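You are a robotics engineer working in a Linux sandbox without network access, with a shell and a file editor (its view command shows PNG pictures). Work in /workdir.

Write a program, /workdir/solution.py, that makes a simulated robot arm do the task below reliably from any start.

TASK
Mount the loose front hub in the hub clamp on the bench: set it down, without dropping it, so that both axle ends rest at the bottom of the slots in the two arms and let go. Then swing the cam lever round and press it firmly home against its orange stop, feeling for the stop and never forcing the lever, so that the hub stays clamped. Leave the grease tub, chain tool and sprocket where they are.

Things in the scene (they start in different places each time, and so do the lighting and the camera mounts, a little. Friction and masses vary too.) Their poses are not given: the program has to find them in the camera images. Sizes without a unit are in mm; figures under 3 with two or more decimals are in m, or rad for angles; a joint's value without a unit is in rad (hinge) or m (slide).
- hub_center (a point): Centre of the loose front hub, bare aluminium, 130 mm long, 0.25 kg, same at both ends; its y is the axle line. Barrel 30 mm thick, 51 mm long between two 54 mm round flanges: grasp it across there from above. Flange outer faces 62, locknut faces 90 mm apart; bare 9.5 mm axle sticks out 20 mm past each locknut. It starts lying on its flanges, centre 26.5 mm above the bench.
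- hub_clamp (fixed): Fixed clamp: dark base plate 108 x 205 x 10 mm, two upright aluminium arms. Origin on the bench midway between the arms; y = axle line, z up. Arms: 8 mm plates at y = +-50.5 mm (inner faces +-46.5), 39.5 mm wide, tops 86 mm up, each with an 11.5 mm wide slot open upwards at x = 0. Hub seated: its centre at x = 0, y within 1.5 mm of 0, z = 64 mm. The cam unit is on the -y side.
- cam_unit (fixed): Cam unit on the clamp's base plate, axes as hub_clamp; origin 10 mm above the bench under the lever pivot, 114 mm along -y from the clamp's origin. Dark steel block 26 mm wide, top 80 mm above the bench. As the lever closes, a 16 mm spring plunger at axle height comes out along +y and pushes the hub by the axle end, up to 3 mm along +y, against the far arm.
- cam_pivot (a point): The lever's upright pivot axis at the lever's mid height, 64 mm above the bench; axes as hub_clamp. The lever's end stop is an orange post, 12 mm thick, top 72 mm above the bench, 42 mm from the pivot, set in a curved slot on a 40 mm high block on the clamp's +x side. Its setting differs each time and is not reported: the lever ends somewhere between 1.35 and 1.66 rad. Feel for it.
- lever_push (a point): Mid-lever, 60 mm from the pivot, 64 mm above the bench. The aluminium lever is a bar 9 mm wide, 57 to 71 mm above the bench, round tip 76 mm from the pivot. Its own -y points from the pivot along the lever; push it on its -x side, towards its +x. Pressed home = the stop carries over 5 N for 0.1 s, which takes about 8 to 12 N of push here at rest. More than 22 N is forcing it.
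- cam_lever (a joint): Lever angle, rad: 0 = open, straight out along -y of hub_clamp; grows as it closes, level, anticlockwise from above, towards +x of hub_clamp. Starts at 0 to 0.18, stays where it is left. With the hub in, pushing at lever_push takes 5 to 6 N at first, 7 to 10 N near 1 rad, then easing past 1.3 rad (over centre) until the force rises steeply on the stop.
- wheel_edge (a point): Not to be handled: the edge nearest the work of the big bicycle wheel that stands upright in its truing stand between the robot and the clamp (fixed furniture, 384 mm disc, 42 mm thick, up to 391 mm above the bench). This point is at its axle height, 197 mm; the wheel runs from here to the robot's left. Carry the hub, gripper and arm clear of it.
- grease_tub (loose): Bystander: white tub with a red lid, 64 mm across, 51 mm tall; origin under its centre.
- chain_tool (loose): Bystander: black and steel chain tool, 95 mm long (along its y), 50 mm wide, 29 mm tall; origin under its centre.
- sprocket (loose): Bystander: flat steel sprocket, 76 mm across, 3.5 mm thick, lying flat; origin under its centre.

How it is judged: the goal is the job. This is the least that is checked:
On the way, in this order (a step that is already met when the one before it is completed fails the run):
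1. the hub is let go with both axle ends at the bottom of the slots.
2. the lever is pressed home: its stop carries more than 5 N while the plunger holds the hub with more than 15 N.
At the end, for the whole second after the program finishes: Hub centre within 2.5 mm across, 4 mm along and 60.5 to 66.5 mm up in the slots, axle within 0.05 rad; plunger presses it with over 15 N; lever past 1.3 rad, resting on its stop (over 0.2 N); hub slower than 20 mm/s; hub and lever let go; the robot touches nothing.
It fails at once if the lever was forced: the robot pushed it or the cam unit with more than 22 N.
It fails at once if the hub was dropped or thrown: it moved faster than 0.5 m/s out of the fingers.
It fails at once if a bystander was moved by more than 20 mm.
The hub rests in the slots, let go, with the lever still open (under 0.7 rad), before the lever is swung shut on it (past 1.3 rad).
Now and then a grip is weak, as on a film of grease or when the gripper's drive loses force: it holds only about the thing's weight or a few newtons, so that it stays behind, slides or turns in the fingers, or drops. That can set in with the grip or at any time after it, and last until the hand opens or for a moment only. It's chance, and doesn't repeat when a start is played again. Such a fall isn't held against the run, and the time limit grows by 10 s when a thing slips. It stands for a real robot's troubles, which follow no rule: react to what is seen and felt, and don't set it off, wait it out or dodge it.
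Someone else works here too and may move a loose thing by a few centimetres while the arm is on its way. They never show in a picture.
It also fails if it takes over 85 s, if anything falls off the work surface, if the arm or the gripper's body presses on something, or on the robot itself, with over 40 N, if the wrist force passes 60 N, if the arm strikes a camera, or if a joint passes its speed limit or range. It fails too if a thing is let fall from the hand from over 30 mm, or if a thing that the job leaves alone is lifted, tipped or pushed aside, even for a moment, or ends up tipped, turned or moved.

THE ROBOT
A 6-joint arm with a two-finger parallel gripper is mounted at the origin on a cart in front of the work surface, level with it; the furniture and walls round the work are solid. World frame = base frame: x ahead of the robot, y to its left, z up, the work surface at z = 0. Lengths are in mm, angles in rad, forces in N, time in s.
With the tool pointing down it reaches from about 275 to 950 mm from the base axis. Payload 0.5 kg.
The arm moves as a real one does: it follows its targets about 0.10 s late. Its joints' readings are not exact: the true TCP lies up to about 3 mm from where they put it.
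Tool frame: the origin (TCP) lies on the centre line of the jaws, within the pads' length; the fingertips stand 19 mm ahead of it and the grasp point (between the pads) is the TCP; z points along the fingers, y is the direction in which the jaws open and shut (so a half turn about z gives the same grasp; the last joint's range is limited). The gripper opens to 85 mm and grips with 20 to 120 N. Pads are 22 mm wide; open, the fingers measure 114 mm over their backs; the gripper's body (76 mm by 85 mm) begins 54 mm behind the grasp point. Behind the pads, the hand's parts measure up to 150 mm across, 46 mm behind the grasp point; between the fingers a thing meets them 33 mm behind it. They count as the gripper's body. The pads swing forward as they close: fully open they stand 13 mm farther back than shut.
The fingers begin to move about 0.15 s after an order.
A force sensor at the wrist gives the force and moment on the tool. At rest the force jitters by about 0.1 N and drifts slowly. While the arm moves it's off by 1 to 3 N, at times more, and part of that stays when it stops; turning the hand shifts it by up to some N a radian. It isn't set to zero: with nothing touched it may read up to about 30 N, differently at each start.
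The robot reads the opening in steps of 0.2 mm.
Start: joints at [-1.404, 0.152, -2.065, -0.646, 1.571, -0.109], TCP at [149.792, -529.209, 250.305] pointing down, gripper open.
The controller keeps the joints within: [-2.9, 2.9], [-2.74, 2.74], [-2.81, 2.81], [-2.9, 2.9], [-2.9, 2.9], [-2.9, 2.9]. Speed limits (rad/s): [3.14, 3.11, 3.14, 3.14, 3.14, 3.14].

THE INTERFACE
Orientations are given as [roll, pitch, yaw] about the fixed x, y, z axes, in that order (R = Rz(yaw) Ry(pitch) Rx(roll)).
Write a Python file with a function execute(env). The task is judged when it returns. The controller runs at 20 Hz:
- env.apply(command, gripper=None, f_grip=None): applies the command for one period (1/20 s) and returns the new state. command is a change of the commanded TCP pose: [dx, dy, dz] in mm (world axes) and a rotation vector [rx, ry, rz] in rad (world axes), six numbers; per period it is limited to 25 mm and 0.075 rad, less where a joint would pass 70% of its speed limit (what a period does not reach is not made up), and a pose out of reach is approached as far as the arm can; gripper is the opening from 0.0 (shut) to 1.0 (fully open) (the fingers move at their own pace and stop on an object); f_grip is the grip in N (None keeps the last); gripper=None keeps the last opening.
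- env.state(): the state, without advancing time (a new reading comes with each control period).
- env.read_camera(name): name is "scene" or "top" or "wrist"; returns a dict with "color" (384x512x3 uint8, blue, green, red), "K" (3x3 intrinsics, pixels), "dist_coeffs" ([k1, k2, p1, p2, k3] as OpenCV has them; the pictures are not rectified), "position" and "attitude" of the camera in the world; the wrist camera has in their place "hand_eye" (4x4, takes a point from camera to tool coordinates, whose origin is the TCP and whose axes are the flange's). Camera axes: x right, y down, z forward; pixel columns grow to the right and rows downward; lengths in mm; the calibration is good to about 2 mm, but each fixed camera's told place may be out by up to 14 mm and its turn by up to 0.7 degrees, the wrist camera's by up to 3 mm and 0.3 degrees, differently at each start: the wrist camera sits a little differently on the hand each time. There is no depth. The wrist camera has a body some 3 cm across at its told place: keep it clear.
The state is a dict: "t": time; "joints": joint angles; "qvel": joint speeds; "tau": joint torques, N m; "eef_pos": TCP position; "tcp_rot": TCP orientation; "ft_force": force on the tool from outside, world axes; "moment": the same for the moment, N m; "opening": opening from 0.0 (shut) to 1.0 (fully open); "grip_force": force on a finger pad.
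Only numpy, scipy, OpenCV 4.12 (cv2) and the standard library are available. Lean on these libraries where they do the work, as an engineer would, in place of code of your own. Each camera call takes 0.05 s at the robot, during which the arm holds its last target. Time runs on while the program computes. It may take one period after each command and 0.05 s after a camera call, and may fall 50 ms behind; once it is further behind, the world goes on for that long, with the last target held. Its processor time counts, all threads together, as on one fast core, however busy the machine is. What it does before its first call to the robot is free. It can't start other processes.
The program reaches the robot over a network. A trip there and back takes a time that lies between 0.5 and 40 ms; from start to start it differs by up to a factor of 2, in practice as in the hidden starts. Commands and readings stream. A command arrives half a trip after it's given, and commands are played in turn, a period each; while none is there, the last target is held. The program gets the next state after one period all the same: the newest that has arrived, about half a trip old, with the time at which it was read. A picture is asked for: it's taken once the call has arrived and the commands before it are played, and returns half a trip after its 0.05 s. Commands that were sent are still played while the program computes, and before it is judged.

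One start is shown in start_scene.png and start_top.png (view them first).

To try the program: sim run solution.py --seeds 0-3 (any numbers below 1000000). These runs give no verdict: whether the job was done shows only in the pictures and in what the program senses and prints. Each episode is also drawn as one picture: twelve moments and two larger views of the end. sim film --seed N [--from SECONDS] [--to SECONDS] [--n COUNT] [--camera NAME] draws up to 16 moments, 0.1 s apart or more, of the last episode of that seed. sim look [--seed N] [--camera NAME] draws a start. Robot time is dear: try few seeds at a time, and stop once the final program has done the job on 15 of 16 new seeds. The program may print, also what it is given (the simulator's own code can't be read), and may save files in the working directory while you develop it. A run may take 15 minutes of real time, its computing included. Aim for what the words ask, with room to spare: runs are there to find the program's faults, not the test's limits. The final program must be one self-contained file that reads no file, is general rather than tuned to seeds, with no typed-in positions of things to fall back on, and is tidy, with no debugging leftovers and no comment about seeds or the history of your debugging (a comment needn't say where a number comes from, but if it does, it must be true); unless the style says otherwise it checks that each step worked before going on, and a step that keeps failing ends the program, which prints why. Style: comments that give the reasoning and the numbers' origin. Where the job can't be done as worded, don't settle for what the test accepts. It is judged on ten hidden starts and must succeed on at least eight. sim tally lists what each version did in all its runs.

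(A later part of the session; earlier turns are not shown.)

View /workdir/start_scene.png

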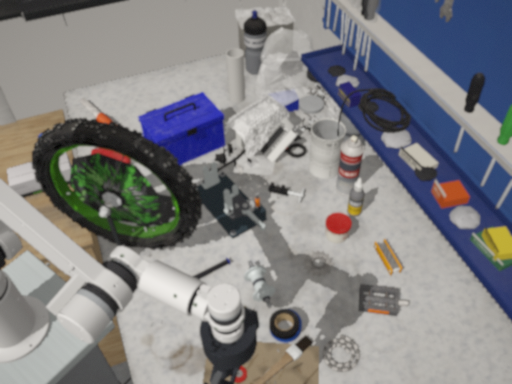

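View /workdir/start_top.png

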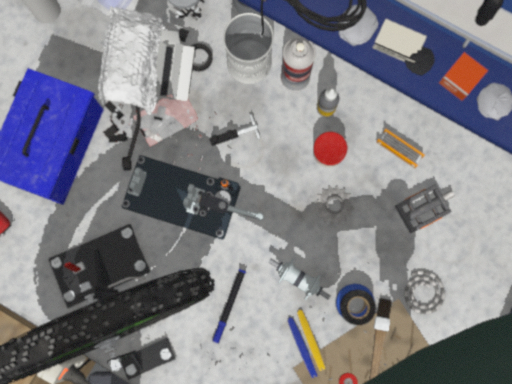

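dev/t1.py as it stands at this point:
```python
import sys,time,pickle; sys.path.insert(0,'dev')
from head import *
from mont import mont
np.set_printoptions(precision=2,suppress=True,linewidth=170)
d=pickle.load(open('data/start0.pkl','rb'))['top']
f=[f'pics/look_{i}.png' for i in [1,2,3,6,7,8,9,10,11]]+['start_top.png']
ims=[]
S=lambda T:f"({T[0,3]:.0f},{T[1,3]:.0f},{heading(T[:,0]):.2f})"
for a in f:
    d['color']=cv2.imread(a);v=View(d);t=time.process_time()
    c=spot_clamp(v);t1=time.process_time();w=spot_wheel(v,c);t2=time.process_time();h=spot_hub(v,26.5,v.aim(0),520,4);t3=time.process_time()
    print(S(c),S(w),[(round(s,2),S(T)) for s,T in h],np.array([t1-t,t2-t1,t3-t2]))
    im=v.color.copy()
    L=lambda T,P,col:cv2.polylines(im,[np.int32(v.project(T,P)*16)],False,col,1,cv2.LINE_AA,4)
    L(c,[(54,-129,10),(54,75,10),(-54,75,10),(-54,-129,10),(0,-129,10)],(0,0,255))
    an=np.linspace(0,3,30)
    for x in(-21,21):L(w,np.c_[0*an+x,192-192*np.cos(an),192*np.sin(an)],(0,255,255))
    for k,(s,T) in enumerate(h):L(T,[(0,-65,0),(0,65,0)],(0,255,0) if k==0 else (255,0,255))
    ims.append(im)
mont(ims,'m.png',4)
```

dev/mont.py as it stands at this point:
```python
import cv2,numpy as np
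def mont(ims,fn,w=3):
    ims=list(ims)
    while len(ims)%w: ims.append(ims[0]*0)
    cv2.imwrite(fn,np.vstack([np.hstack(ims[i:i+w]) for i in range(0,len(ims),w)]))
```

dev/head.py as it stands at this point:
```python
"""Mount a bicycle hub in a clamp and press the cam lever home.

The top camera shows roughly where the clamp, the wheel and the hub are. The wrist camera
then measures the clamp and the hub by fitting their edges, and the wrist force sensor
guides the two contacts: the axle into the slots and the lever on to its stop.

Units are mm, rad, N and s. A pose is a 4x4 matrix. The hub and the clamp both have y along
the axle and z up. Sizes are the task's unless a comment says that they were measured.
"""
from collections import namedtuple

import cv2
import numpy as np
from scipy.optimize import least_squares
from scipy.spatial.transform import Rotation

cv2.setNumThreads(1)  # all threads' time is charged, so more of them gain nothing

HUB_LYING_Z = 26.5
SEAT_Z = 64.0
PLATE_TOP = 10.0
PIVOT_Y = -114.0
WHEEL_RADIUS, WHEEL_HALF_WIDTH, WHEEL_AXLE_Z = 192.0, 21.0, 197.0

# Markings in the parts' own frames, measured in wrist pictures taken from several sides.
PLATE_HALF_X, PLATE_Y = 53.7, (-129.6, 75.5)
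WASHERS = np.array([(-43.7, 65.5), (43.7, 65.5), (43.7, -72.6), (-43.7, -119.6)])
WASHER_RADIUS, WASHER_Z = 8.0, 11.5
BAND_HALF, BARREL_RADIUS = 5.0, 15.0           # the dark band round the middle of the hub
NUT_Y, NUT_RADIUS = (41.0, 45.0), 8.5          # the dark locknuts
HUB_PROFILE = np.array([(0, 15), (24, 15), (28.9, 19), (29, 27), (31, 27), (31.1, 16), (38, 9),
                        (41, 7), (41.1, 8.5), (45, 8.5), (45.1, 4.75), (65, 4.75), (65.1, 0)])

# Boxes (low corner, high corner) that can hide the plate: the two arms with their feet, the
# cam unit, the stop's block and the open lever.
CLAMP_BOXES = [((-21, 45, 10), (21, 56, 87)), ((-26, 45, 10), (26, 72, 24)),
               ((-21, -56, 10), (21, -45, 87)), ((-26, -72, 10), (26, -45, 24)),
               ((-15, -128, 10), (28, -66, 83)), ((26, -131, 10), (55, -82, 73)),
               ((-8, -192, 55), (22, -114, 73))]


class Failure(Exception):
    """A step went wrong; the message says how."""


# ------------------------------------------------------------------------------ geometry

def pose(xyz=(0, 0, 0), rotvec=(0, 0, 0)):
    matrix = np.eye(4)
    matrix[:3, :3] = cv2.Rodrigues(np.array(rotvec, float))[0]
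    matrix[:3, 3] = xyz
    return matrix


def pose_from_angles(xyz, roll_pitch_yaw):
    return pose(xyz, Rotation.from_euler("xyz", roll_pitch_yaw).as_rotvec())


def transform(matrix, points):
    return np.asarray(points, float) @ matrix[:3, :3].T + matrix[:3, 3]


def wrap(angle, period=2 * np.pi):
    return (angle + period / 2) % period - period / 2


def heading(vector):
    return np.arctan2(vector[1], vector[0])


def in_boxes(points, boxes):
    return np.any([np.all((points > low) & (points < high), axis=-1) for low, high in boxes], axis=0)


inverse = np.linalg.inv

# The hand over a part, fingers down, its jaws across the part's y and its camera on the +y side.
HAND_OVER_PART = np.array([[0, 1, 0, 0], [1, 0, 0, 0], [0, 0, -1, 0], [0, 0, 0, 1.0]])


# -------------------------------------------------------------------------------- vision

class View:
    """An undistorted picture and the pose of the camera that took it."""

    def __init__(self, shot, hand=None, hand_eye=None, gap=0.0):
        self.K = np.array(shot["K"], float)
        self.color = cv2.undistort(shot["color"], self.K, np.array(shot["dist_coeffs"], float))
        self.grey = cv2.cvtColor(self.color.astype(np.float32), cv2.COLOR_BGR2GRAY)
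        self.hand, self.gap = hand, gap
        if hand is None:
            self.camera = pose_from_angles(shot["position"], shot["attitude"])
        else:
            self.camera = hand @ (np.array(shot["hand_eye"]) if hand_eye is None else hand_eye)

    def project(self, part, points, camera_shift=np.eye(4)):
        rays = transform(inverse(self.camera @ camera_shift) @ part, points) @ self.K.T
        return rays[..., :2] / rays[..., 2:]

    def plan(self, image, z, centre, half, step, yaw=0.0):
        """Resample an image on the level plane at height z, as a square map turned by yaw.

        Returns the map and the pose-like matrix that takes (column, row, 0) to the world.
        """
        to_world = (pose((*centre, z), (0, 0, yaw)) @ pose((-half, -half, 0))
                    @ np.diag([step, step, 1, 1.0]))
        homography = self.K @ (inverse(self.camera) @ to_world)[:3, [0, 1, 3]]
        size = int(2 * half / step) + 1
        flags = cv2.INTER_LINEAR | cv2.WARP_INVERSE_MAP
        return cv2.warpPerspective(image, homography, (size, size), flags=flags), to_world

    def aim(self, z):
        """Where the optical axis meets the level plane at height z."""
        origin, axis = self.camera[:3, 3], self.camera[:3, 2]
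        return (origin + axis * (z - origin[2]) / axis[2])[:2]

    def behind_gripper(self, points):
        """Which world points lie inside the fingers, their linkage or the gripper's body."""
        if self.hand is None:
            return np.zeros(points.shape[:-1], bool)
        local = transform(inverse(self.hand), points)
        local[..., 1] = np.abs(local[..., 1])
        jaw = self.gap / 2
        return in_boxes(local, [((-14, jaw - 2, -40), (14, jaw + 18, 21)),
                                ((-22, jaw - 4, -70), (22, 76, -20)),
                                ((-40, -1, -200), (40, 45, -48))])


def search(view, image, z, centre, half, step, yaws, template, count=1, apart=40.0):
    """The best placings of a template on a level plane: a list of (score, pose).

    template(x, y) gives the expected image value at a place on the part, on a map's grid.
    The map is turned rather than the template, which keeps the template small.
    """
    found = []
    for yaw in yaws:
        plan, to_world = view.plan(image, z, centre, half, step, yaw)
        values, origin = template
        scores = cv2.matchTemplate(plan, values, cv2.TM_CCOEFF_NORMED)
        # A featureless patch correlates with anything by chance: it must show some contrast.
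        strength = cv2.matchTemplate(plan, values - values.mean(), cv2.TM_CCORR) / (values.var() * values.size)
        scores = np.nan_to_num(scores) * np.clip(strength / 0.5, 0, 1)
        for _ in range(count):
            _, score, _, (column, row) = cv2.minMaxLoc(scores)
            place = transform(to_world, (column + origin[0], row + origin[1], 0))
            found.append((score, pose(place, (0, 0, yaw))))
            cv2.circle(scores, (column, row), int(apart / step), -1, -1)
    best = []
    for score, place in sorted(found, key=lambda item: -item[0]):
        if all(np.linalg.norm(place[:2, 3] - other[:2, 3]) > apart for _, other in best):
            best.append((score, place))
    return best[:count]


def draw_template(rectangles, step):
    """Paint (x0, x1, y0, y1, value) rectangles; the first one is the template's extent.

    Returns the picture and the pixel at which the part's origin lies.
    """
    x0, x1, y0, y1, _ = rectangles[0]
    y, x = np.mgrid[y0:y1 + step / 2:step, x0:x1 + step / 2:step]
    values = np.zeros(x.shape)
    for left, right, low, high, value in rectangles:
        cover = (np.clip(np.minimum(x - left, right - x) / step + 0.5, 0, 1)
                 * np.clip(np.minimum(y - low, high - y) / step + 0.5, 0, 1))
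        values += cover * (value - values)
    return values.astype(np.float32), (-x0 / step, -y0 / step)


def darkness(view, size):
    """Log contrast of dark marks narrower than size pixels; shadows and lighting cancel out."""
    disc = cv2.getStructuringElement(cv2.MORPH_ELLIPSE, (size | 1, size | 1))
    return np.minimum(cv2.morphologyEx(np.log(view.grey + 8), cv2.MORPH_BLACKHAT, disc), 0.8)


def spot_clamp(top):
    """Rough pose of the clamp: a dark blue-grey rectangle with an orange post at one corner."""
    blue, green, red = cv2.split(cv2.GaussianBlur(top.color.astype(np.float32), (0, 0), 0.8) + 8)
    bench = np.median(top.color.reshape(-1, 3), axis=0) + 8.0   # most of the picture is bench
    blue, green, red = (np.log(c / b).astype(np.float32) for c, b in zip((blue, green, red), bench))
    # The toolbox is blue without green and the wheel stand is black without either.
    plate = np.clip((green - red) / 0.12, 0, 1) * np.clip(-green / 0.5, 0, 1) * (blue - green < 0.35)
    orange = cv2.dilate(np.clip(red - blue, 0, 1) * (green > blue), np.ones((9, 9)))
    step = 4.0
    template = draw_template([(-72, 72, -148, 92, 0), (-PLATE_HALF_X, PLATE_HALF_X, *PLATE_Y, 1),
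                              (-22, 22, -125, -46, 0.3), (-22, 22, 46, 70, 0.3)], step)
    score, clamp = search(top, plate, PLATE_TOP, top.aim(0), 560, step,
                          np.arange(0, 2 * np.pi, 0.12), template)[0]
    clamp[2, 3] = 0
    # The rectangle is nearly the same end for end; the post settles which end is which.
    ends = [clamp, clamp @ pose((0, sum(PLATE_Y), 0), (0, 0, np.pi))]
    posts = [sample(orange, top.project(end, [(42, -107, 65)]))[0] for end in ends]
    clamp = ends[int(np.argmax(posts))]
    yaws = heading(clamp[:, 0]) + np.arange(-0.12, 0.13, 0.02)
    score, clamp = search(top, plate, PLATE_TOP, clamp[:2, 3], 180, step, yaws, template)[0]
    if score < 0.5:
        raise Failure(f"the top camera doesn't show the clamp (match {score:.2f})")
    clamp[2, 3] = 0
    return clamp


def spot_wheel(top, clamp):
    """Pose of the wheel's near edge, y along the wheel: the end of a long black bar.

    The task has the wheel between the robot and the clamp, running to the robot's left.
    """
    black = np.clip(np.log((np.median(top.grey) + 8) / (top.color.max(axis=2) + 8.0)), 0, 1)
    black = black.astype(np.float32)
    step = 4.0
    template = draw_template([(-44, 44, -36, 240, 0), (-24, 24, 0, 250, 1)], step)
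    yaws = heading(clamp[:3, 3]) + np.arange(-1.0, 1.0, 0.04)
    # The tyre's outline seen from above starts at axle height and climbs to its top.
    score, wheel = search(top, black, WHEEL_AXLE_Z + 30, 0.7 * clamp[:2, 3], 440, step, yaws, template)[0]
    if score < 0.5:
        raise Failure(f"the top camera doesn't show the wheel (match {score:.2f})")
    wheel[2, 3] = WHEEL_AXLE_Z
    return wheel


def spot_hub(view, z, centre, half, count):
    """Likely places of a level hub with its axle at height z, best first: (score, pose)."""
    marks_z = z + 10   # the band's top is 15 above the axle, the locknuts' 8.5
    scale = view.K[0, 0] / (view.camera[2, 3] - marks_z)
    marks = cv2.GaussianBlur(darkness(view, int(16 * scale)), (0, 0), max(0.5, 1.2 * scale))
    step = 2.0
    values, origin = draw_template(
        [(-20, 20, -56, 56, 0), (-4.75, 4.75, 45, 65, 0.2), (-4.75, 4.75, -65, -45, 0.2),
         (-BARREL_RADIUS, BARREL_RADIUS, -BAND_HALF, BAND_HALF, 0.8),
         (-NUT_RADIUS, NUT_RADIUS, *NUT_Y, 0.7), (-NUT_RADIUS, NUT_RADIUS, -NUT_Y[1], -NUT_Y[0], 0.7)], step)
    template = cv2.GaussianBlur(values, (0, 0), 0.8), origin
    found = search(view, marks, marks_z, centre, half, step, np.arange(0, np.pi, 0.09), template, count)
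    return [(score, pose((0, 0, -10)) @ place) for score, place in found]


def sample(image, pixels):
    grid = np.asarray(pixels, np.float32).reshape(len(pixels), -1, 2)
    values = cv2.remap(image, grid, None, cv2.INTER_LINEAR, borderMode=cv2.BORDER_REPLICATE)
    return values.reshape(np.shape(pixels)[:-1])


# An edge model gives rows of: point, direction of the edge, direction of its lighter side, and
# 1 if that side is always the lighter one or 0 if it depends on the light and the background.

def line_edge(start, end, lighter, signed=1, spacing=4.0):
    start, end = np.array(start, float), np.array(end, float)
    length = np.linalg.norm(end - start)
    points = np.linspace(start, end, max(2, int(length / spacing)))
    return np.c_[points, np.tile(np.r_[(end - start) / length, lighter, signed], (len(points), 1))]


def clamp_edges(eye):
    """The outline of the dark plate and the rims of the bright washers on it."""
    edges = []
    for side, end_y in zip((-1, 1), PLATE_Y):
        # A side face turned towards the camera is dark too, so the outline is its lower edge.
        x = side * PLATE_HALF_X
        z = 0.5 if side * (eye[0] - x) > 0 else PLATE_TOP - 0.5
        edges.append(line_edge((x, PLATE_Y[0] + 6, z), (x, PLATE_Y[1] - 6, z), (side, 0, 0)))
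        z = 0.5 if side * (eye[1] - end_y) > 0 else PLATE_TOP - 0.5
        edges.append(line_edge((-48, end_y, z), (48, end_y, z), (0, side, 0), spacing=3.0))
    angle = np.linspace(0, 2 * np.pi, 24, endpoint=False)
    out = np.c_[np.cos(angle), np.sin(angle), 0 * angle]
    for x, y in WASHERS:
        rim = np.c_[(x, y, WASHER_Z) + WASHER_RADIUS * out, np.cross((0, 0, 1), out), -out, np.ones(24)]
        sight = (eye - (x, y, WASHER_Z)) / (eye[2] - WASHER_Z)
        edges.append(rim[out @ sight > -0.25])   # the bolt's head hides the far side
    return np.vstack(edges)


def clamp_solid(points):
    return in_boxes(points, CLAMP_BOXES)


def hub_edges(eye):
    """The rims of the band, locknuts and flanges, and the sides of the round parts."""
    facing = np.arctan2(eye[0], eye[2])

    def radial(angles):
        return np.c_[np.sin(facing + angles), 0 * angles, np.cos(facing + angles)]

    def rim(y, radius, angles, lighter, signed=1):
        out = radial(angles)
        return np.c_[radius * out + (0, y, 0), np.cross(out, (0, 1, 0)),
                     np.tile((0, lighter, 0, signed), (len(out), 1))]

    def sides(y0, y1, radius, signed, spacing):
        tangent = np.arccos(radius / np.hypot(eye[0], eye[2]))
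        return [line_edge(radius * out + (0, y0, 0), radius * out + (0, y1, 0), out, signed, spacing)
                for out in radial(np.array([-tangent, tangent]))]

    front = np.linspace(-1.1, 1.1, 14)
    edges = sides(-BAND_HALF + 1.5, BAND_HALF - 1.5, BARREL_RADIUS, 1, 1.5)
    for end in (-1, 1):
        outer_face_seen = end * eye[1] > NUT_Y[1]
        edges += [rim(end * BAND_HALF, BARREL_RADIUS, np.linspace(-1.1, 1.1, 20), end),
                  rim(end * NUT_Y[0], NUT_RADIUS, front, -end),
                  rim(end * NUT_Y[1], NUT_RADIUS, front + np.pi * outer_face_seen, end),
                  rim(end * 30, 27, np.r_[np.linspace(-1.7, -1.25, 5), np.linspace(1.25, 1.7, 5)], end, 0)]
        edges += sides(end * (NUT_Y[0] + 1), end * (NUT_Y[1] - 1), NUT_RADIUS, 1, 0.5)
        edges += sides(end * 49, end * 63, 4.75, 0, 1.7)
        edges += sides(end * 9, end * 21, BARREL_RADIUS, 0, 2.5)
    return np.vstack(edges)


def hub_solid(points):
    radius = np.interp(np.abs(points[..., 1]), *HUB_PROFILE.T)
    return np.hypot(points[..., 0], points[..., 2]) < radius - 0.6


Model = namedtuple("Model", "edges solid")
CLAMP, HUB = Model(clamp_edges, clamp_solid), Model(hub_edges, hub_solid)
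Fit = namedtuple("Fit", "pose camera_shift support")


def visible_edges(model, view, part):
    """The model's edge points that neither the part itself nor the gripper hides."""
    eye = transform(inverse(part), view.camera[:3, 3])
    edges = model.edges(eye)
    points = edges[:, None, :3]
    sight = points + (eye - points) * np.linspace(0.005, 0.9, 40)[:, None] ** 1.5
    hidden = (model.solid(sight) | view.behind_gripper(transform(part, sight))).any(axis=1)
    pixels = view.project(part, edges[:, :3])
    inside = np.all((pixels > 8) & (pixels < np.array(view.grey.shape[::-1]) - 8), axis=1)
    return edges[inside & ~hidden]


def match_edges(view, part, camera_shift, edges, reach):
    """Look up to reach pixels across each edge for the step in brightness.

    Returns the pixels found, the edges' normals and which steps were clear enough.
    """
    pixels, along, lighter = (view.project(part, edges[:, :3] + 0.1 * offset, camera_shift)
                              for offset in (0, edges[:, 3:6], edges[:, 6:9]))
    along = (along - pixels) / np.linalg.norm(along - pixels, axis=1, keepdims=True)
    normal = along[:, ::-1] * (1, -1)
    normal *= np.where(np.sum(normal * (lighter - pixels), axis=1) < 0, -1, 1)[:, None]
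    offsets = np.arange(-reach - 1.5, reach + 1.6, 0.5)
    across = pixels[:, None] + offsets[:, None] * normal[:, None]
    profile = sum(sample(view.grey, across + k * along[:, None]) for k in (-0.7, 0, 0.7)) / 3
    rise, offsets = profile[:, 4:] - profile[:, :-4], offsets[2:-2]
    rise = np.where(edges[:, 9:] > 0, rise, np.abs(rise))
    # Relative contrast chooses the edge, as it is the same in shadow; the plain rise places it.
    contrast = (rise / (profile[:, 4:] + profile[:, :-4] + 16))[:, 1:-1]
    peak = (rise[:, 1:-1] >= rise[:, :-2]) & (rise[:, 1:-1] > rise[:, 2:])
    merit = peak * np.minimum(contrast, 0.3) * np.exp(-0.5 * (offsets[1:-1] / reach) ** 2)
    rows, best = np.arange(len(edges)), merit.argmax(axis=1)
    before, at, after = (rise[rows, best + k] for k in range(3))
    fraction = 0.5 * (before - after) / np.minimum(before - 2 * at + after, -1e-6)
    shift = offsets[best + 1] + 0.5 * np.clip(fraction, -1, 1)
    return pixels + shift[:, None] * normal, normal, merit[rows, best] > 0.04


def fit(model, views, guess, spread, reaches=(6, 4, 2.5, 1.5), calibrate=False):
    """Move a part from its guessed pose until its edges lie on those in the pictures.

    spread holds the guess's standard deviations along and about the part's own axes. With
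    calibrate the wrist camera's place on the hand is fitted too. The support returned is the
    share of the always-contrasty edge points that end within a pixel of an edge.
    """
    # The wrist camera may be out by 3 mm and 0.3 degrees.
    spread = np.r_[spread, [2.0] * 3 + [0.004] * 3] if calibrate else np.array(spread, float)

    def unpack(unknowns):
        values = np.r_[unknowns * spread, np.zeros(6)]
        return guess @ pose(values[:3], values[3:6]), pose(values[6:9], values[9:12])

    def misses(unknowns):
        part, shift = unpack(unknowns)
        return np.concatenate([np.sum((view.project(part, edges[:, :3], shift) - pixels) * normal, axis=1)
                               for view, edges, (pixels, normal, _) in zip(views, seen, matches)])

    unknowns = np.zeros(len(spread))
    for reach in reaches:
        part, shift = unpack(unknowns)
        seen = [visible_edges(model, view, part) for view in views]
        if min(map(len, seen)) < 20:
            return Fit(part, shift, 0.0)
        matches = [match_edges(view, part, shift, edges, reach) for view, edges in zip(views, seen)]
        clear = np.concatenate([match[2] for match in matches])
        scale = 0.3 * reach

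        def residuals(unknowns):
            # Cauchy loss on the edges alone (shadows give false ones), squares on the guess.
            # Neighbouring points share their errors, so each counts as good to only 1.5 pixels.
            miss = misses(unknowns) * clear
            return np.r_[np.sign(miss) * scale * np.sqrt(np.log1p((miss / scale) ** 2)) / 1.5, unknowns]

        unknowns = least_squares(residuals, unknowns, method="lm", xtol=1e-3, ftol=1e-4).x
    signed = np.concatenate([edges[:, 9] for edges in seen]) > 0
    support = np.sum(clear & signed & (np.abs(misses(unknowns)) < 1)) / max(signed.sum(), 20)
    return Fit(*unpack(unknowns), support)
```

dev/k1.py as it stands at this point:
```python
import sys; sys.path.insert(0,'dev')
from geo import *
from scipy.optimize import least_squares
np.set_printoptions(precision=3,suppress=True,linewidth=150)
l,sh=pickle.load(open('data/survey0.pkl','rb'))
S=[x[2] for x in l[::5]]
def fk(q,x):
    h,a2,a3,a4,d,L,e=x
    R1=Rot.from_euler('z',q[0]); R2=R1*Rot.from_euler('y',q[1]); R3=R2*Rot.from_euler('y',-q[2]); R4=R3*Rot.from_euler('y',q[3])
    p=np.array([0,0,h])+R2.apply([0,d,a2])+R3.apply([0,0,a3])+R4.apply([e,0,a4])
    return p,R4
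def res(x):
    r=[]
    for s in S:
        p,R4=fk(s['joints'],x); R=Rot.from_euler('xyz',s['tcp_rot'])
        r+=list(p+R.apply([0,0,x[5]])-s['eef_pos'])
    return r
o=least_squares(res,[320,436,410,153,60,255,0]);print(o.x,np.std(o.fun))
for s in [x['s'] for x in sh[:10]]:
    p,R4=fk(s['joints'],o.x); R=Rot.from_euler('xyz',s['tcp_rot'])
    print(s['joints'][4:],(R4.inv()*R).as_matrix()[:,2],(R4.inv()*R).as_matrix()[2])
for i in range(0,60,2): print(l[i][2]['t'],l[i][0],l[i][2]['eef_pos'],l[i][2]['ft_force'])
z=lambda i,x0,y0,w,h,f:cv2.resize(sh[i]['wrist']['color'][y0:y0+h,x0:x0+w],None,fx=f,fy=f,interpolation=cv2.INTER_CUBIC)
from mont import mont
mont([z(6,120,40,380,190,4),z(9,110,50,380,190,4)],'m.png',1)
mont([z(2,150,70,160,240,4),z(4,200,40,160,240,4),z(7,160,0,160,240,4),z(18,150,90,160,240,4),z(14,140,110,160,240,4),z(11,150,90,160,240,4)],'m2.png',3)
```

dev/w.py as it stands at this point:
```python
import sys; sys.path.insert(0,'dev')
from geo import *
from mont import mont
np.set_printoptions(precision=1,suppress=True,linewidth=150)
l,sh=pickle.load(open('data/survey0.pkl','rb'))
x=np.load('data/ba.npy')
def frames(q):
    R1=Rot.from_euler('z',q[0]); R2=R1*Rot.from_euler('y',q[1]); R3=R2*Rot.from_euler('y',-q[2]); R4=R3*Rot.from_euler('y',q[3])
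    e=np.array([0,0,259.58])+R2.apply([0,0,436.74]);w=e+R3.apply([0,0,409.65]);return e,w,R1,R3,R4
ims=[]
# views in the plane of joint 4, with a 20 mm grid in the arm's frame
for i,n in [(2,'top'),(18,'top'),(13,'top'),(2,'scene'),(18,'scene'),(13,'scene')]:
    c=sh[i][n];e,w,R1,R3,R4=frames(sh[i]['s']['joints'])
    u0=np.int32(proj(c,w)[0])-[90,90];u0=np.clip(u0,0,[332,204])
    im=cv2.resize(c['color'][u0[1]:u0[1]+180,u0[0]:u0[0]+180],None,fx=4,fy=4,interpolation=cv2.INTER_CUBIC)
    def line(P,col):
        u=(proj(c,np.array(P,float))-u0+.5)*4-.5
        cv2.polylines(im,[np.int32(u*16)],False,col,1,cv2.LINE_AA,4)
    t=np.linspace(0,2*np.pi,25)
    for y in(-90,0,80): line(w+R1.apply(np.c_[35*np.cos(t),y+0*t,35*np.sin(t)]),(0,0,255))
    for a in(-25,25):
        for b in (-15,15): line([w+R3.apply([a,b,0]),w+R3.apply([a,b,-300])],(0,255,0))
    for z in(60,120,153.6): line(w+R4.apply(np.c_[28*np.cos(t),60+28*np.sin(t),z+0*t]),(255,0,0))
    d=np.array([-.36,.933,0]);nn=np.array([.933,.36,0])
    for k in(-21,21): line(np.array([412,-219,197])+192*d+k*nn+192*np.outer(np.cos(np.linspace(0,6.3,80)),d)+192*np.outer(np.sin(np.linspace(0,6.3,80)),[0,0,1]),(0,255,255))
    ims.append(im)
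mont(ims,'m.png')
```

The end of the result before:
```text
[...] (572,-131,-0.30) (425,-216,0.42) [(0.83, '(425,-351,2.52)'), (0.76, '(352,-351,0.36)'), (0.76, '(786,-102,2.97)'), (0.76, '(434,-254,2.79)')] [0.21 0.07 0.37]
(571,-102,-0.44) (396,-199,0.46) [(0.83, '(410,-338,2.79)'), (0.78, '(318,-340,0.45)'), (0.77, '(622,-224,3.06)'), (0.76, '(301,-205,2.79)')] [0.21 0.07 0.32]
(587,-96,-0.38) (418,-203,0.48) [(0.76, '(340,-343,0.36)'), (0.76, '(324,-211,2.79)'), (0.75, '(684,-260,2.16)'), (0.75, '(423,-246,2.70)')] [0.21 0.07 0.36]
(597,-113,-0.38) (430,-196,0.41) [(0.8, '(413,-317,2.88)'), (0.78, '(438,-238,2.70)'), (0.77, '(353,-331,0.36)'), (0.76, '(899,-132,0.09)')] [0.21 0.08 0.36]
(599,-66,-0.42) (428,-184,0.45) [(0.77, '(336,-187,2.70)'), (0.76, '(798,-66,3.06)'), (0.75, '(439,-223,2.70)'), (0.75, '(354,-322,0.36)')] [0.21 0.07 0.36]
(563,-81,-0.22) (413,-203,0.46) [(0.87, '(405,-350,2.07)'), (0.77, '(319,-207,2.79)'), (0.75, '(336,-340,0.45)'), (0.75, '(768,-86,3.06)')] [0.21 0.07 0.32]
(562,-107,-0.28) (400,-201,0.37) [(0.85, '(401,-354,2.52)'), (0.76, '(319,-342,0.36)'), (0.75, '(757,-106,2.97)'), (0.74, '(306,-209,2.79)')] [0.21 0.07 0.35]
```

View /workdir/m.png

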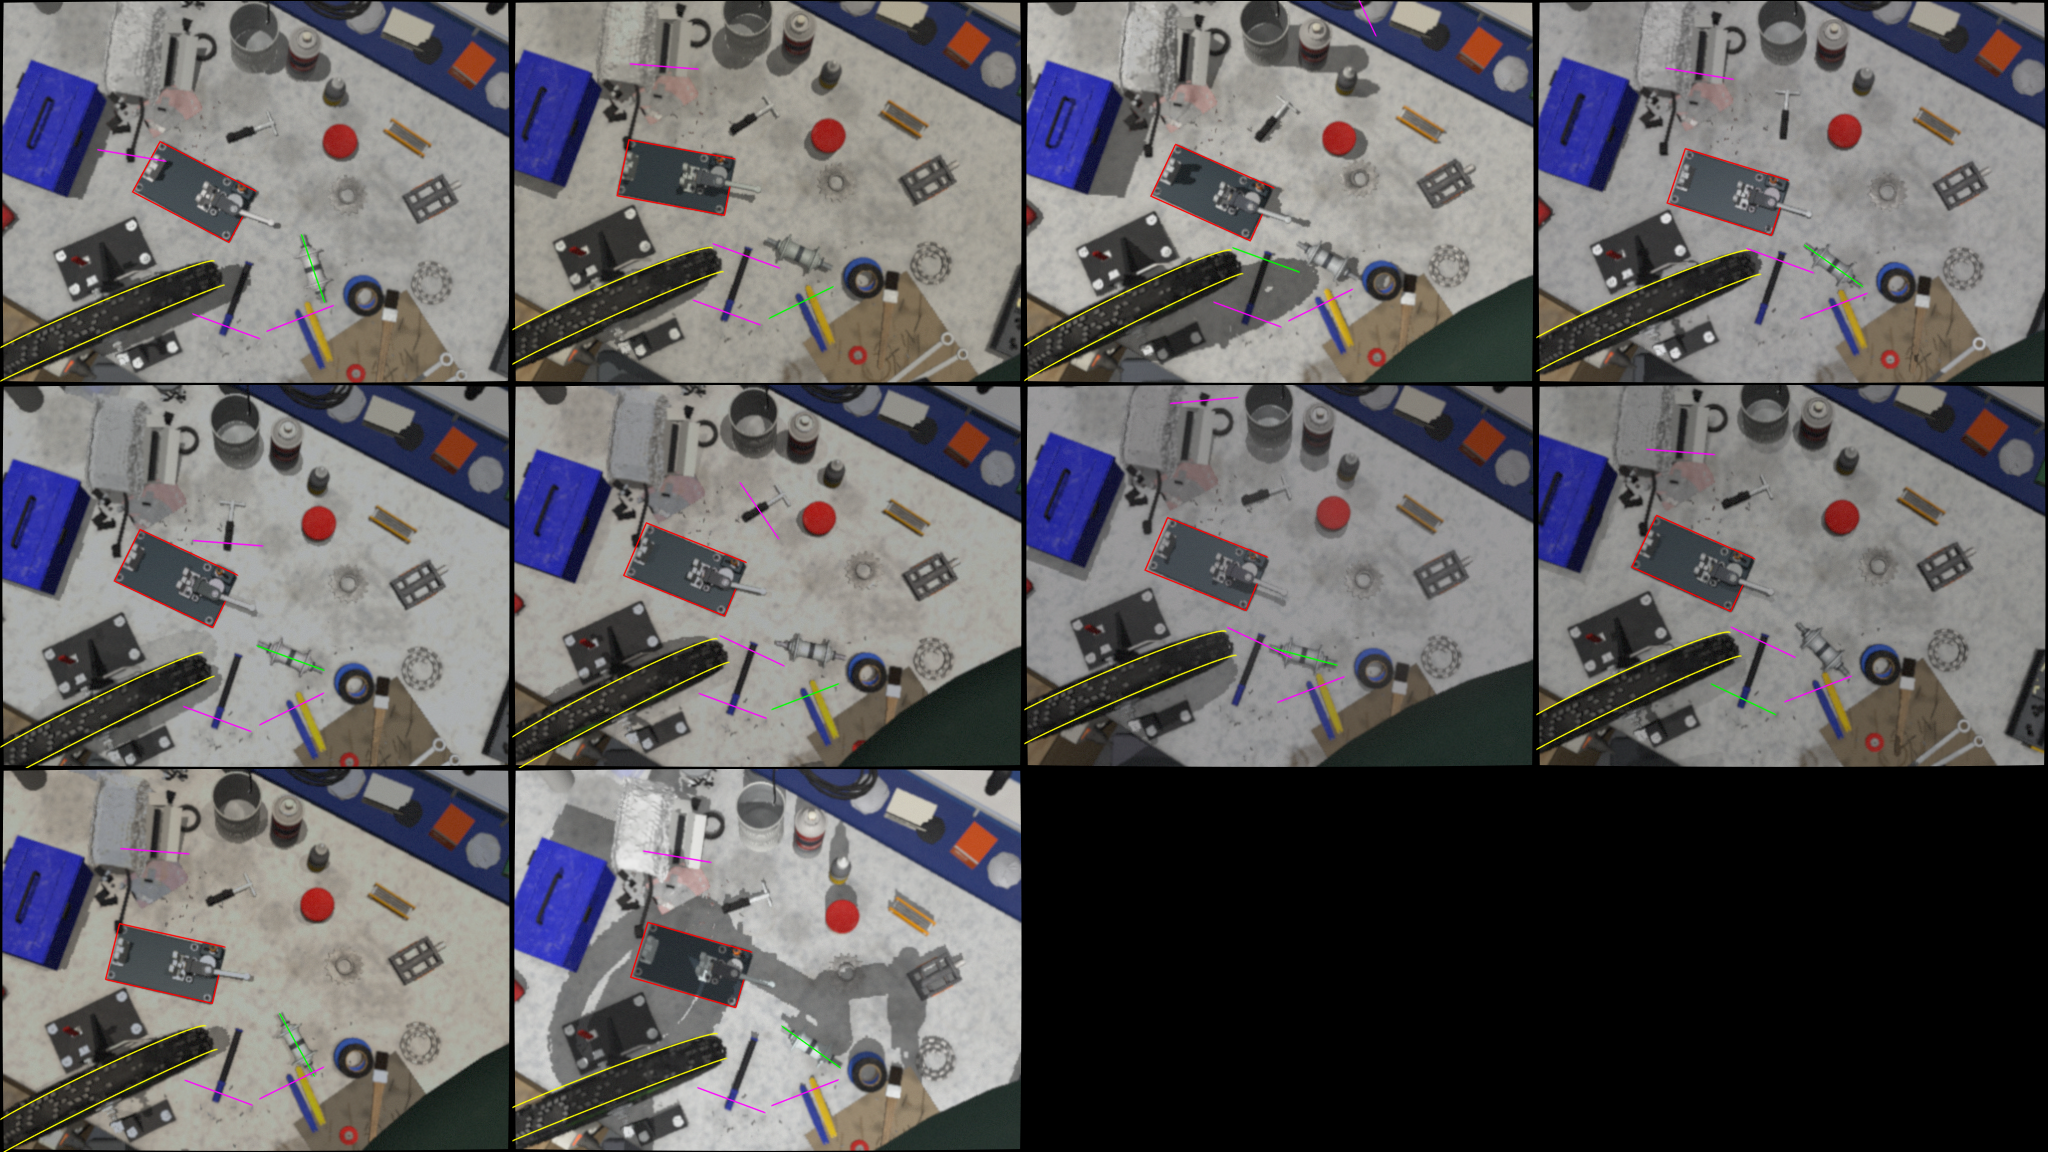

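```bash
cd /workdir; python3 - <<'E'
s=open('dev/head.py').read()
a=s.index('def search(');b=s.index('def spot_clamp')
s=s[:a]+'''def search(view, image, z, centre, half, step, yaws, rate, count=1):
    """The best placings of a part on a level plane, as a list of (score, pose).

    The image is resampled as a map for each yaw; rate(map, step) scores every pixel of the
    map as the origin of a part whose axes are the map's.
    """
    apart = 30.0   # placings closer than this are the same thing
    found = []
    for yaw in yaws:
        plan, to_world = view.plan(image, z, centre, half, step, yaw)
        scores = rate(plan, step)
        for _ in range(count):
            _, score, _, pixel = cv2.minMaxLoc(scores)
            found.append((score, pose(transform(to_world, (*pixel, 0)), (0, 0, yaw))))
            cv2.circle(scores, pixel, int(apart / step), -1, -1)
    best = []
    for score, place in sorted(found, key=lambda item: -item[0]):
        if all(np.linalg.norm(place[:2, 3] - other[:2, 3]) > apart for _, other in best):
            best.append((score, place))
    return best[:count]


def patch(plan, step, x0, x1, y0, y1):
    """For every pixel of a map, the mean over a rectangle given in mm from that pixel."""
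    size = [max(1, round(length / step)) for length in (x1 - x0, y1 - y0)]
    dx, dy = ((low + high) / 2 / step + 0.5 * (n % 2 == 0)
              for low, high, n in zip((x0, y0), (x1, y1), size))
    return cv2.warpAffine(cv2.blur(plan, size), np.array([[1, 0, -dx], [0, 1, -dy]]), plan.shape[1::-1])


'''+s[b:]
a=s.index('    step = 4.0\n    template = draw_template([(-72');b=s.index('    clamp[2, 3] = 0\n    # The rect')
s=s[:a]+'''    near, far = PLATE_Y

    def rate(plan, step):
        # Each side of the plate is a border with plate inside and none outside.
        x = PLATE_HALF_X
        borders = [((-x, 14 - x, near, far), (-x - 14, -x, near, far)),
                   ((x - 14, x, near, far), (x, x + 14, near, far)),
                   ((-x, x, near, near + 20), (-x, x, near - 14, near)),
                   ((-x, x, far - 20, far), (-x, x, far, far + 14))]
        steps = [patch(plan, step, *inner) - patch(plan, step, *outer) for inner, outer in borders]
        return (sum(steps) + patch(plan, step, -x, x, -40, 40)) / 5

    _, clamp = search(top, plate, PLATE_TOP, top.aim(0), 560, 4.0, np.arange(0, 2 * np.pi, 0.1), rate)[0]
'''+s[b:]
s=s.replace('''180, step, yaws, template)[0]
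    if score < 0.5:''','''180, 2.0, yaws, rate)[0]
    if score < 0.25:''')
a=s.index('    step = 4.0\n    template = draw_template([(-44');b=s.index('    yaws = heading(clamp[:3, 3])')
s=s[:a]+'''
    def rate(plan, step):
        inside = [patch(plan, step, -22, 22, y, y + 24) for y in (0, 70, 140, 210)]
        outside = [patch(plan, step, *box) for box in
                   ((-44, -26, 0, 240), (26, 44, 0, 240), (-22, 22, -24, 0))]
        return np.mean(inside, axis=0) + np.min(inside, axis=0) - np.mean(outside, axis=0) - 1

'''+s[b:]
s=s.replace('''440, step, yaws, template)[0]
    if score < 0.5:''','''440, 4.0, yaws, rate)[0]
    if score < 0.1:''')
a=s.index('def spot_hub');b=s.index('def sample')
s=s[:a]+'''def spot_hub(view, z, centre, half, count):
    """Likely places of a level hub with its axle at height z, best first: (score, pose).

    Bare aluminium looks much like the bench, but the band and both locknuts are darker than
    the metal on either side of them. On a log scale that holds in light and shadow alike.
    """
    rise = 10   # the marks' height over the axle: 15 for the band's top, 8.5 for the locknuts'
    logs = np.log(view.color.astype(np.float32) + 8)
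    logs -= np.median(logs[::4, ::4], axis=(0, 1))
    tint = np.ptp(logs, axis=2)
    image = cv2.GaussianBlur(np.dstack([logs.mean(axis=2), tint]), (0, 0), 0.6)

    def rate(plan, step):
        level, tint = cv2.split(plan)

        def mean(x0, x1, y0, y1):
            return patch(level, step, x0, x1, *sorted((y0, y1)))

        halves = [np.minimum(mean(*x, 8, 18), mean(*x, -8, -18)) - mean(*x, -3, 3) for x in ((-12, 0), (0, 12))]
        score = np.clip(np.minimum(*halves) / 0.5, 0, 1)
        for end in (-1, 1):
            nut = mean(-7, 7, 41 * end, 45 * end)
            inside, outside = mean(-7, 7, 32 * end, 38 * end) - nut, mean(-7, 7, 48 * end, 54 * end) - nut
            score *= np.sqrt(np.clip(inside / 0.4, 0, 1) * np.clip(outside / 0.4 + 0.2, 0, 1))
        # The hub is grey, and its barrel is not much darker than the bench even in shadow.
        barrel = np.minimum(mean(-10, 10, 8, 26), mean(-10, 10, -8, -26))
        return (score * np.clip((0.35 - patch(tint, step, -10, 10, -44, 44)) / 0.2, 0, 1)
                * np.clip((barrel + 1.2) / 0.4, 0, 1) * (1 + 0.1 * np.minimum(*halves)))

    found = search(view, image, z + rise, centre, half, 2.0, np.arange(0, np.pi, 0.09), rate, count)
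    return [(score, pose((0, 0, -rise)) @ place) for score, place in found]


'''+s[b:]
s=s.replace("return cv2.warpPerspective(image, homography, (size, size), flags=flags), to_world","return cv2.warpPerspective(image, homography, (size, size), flags=flags), to_world")
open('dev/head.py','w').write(s)
E
python3 dev/t1.py
cat > dev/t2.py <<'E'
import sys,time,pickle; sys.path.insert(0,'dev')
from head import *
from mont import mont
np.set_printoptions(precision=2,suppress=True,linewidth=170)
l,sh=pickle.load(open('data/survey0.pkl','rb'))
x=np.load('data/ba.npy');C=pose(x[:3],(0,0,x[3]));D=pose(x[4:7],x[7:10]/1000)
V=lambda i,he=None:View(sh[i]['wrist'],pose_from_angles(sh[i]['s']['eef_pos'],sh[i]['s']['tcp_rot']),he,85*sh[i]['s']['opening'])
def P(T): return np.r_[T[:3,3],1000*Rotation.from_matrix(T[:3,:3]).as_rotvec()]
def draw(model,v,T,shift=np.eye(4),f=4,size=(170,230)):
    e=visible_edges(model,v,T);u=v.project(T,e[:,:3],shift);m,n,ok=match_edges(v,T,shift,e,2)
    o=np.clip(np.int32((u.min(0)+u.max(0))/2-np.array(size)/2),0,np.array([512,384])-size)
    im=cv2.resize(v.color[o[1]:o[1]+size[1],o[0]:o[0]+size[0]],None,fx=f,fy=f,interpolation=cv2.INTER_CUBIC)
    for a,b,k in zip(u,m,ok):
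        g=lambda p:tuple(np.int32(((p-o+.5)*f-.5)*16))
        cv2.circle(im,g(a),20,(0,255,0) if k and np.linalg.norm(a-b)<.6 else (0,0,255),-1,cv2.LINE_AA,4)
    return im
if __name__=='__main__':
  HE=sh[0]['wrist']['hand_eye']@D
  ims=[]
  for i in (1,2,3,4,5,6,7,8,9,18):
    v=V(i,HE);t=time.process_time();f=fit(CLAMP,[v],C@pose((2,-2,1),(0,0,.01)),[10,10,3,.003,.003,.05]);print(i,P(inverse(C)@f.pose),round(f.support,2),time.process_time()-t)
    if i in(2,4,6):ims.append(draw(CLAMP,v,f.pose))
  for I in ((3,6),(4,9),(2,3,6,7,9)):
    t=time.process_time();f=fit(CLAMP,[V(i) for i in I],C@pose((2,-2,1),(0,0,.01)),[10,10,3,.003,.003,.05],calibrate=True);print(I,P(inverse(C)@f.pose),P(f.camera_shift),P(D),f.support,time.process_time()-t)
  for i in (0,10,11,12,13,14,15,16,17,18):
    v=V(i,HE);t=time.process_time()
    if i<13:
        h=spot_hub(v,26.5,v.aim(26),220,3);print([round(s,2) for s,T in h],P(h[0][1]),time.process_time()-t)
        f=fit(HUB,[v],h[0][1],[5,5,2,.01,1e-4,.1]);print(i,P(f.pose),f.support,time.process_time()-t)
    else:
        G=v.hand@HAND_OVER_PART;f=fit(HUB,[v],G,[2,4,3,.05,1e-4,.02]);print(i,P(inverse(G)@f.pose),f.support,time.process_time()-t)
    if i in(11,14,18):ims.append(draw(HUB,v,f.pose))
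  mont(ims,'m2.png')
E
python3 dev/t2.py
```

View /workdir/m2.png

```text
(577,-139,-0.50) (410,-214,0.44) [(0.88, '(886,-144,0.90)'), (0.81, '(677,-36,1.80)'), (0.69, '(420,-380,1.98)'), (0.52, '(778,-117,2.97)')] [0.33 0.14 1.02]
(598,-80,-0.20) (429,-196,0.43) [(1.11, '(883,-147,1.26)'), (0.74, '(701,-4,1.62)'), (0.56, '(446,-332,2.79)'), (0.53, '(728,-33,0.18)')] [0.32 0.13 1.01]
(575,-129,-0.44) (428,-204,0.50) [(0.74, '(889,-121,0.99)'), (0.62, '(684,-20,1.71)'), (0.62, '(852,-104,0.00)'), (0.5, '(432,-361,2.61)')] [0.34 0.14 1.03]
(571,-134,-0.30) (425,-214,0.41) [(0.94, '(893,-131,0.90)'), (0.77, '(690,-29,1.80)'), (0.57, '(425,-351,2.52)'), (0.51, '(794,-108,3.06)')] [0.33 0.14 1.03]
(571,-102,-0.44) (395,-197,0.42) [(1.07, '(865,-109,0.90)'), (0.89, '(658,-10,1.89)'), (0.8, '(410,-338,2.79)'), (0.51, '(762,-86,0.00)')] [0.32 0.13 0.98]
(288,-685,1.52) (239,-35,-1.49) [(1.06, '(878,-125,0.90)'), (0.82, '(674,-21,1.62)'), (0.8, '(422,-354,2.97)'), (0.54, '(700,-48,0.18)')] [0.32 0.13 0.99]
(286,-685,1.52) (254,-667,-0.21) [(0.68, '(699,-23,1.80)'), (0.51, '(415,-317,2.88)'), (0.46, '(894,-134,0.90)'), (0.41, '(730,-11,2.79)')] [0.33 0.13 1.  ]
(597,-67,-0.40) (426,-187,0.41) [(1.1, '(882,-133,1.35)'), (0.69, '(698,9,1.89)'), (0.68, '(424,-329,2.34)'), (0.5, '(725,-17,0.18)')] [0.32 0.12 0.98]
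(266,-608,0.00) (240,6,-1.88) [(1.05, '(877,-113,0.90)'), (0.86, '(405,-350,2.07)'), (0.55, '(696,-38,0.18)'), (0.54, '(776,-90,3.06)')] [0.32 0.13 1.  ]
(563,-111,-0.30) (399,-202,0.40) [(0.83, '(863,-138,0.90)'), (0.82, '(896,-167,0.81)'), (0.66, '(401,-354,2.52)'), (0.57, '(661,-28,1.71)')] [0.34 0.14 1.  ]
1 [-0.94  0.09 -2.9   0.39 -0.64 -1.1 ] 0.88 0.028991533000000125
2 [ 0.14 -2.5  -1.4   0.04  0.06  2.3 ] 0.8 0.02547105999999988
3 [-0.34 -2.64 -2.64 -0.   -0.23  3.98] 0.75 0.025082139000000003
4 [-0.15 -2.83 -2.42  0.03 -0.25  3.25] 0.76 0.025054850000000073
5 [-0.1  -2.32 -2.58  0.01 -0.22  1.24] 0.89 0.02614889999999992
6 [-2.44 -1.82 -3.88 -0.01 -0.36 -0.81] 0.81 0.02594900999999994
7 [ 0.   -1.03 -2.07  0.15 -0.02  4.05] 0.77 0.026741911000000007
8 [ 0.04 -1.35 -2.31  0.12 -0.19  1.89] 0.82 0.02476709899999996
9 [-0.44 -1.36  1.25 -0.02 -0.42  0.4 ] 0.78 0.02421841800000002
18 [ 0.02 -2.67 -1.   -0.14 -0.12  2.41] 0.59 0.0269829909999999
(3, 6) [-0.37 -1.44 -1.89  0.04 -0.5   4.47] [-0.28 -1.39 -1.66  0.95 -0.32  0.09] [-0.44 -1.35  0.39 -0.34  1.52  5.3 ] 0.7777777777777778 0.059666306
(4, 9) [ 0.42 -1.42 -0.84 -0.13 -0.51  4.42] [-0.14 -1.72 -1.69  1.08 -0.26  0.34] [-0.44 -1.35  0.39 -0.34  1.52  5.3 ] 0.7662337662337663 0.05755600400000005
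(2, 3, 6, 7, 9) [ 0.11 -1.72 -1.26 -0.9  -1.46  5.13] [-0.54 -2.01 -1.23 -0.85  2.09  2.53] [-0.44 -1.35  0.39 -0.34  1.52  5.3 ] 0.7382271468144044 0.12980839
[0.42, 0.19, 0.12] [ 416.53 -385.46   26.5     0.      0.   1890.  ] 0.19164211800000008
0 [ 416.46 -386.91   25.75    0.63    0.87 1878.96] 0.5416666666666666 0.21476562500000007
[0.26, 0.19, 0.1] [ 417.44 -388.25   26.5     0.      0.   1800.  ] 0.1785972469999999
10 [ 415.25 -383.21   26.62    0.46    0.58 1769.04] 0.40350877192982454 0.20744854999999984
[1.09, 0.55, 0.21] [ 413.47 -379.03   26.5     0.      0.   1890.  ] 0.19567839099999973
11 [ 413.57 -378.21   26.26   -0.35   -0.49 1882.88] 0.9487179487179487 0.2156117259999999
[0.92, 0.18, 0.15] [ 413.35 -378.56   26.5     0.      0.   1890.  ] 0.21389259399999982
12 [ 413.55 -378.45   26.25   -0.36   -0.5  1885.54] 0.7333333333333333 0.2346739499999999
13 [ 0.23 -1.21 -0.22 -7.73  0.    2.75] 0.36666666666666664 0.02387939899999969
14 [  0.47  -1.5   -0.84 -22.03  -0.    -2.38] 0.6666666666666666 0.020194626000000326
15 [ 0.75 -1.09 -0.09 -7.75 -0.   -3.9 ] 0.5666666666666667 0.021533486000000046
16 [  0.32  -1.4   -0.64 -18.99  -0.    -9.12] 0.6 0.022317037000000095
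17 [ 0.78 -1.2  -0.3  -9.92 -0.   -2.2 ] 0.4666666666666667 0.021366716000000174
18 [ 0.66  1.82  0.31 -2.5  -0.   -7.57] 0.2 0.03315668500000024
```

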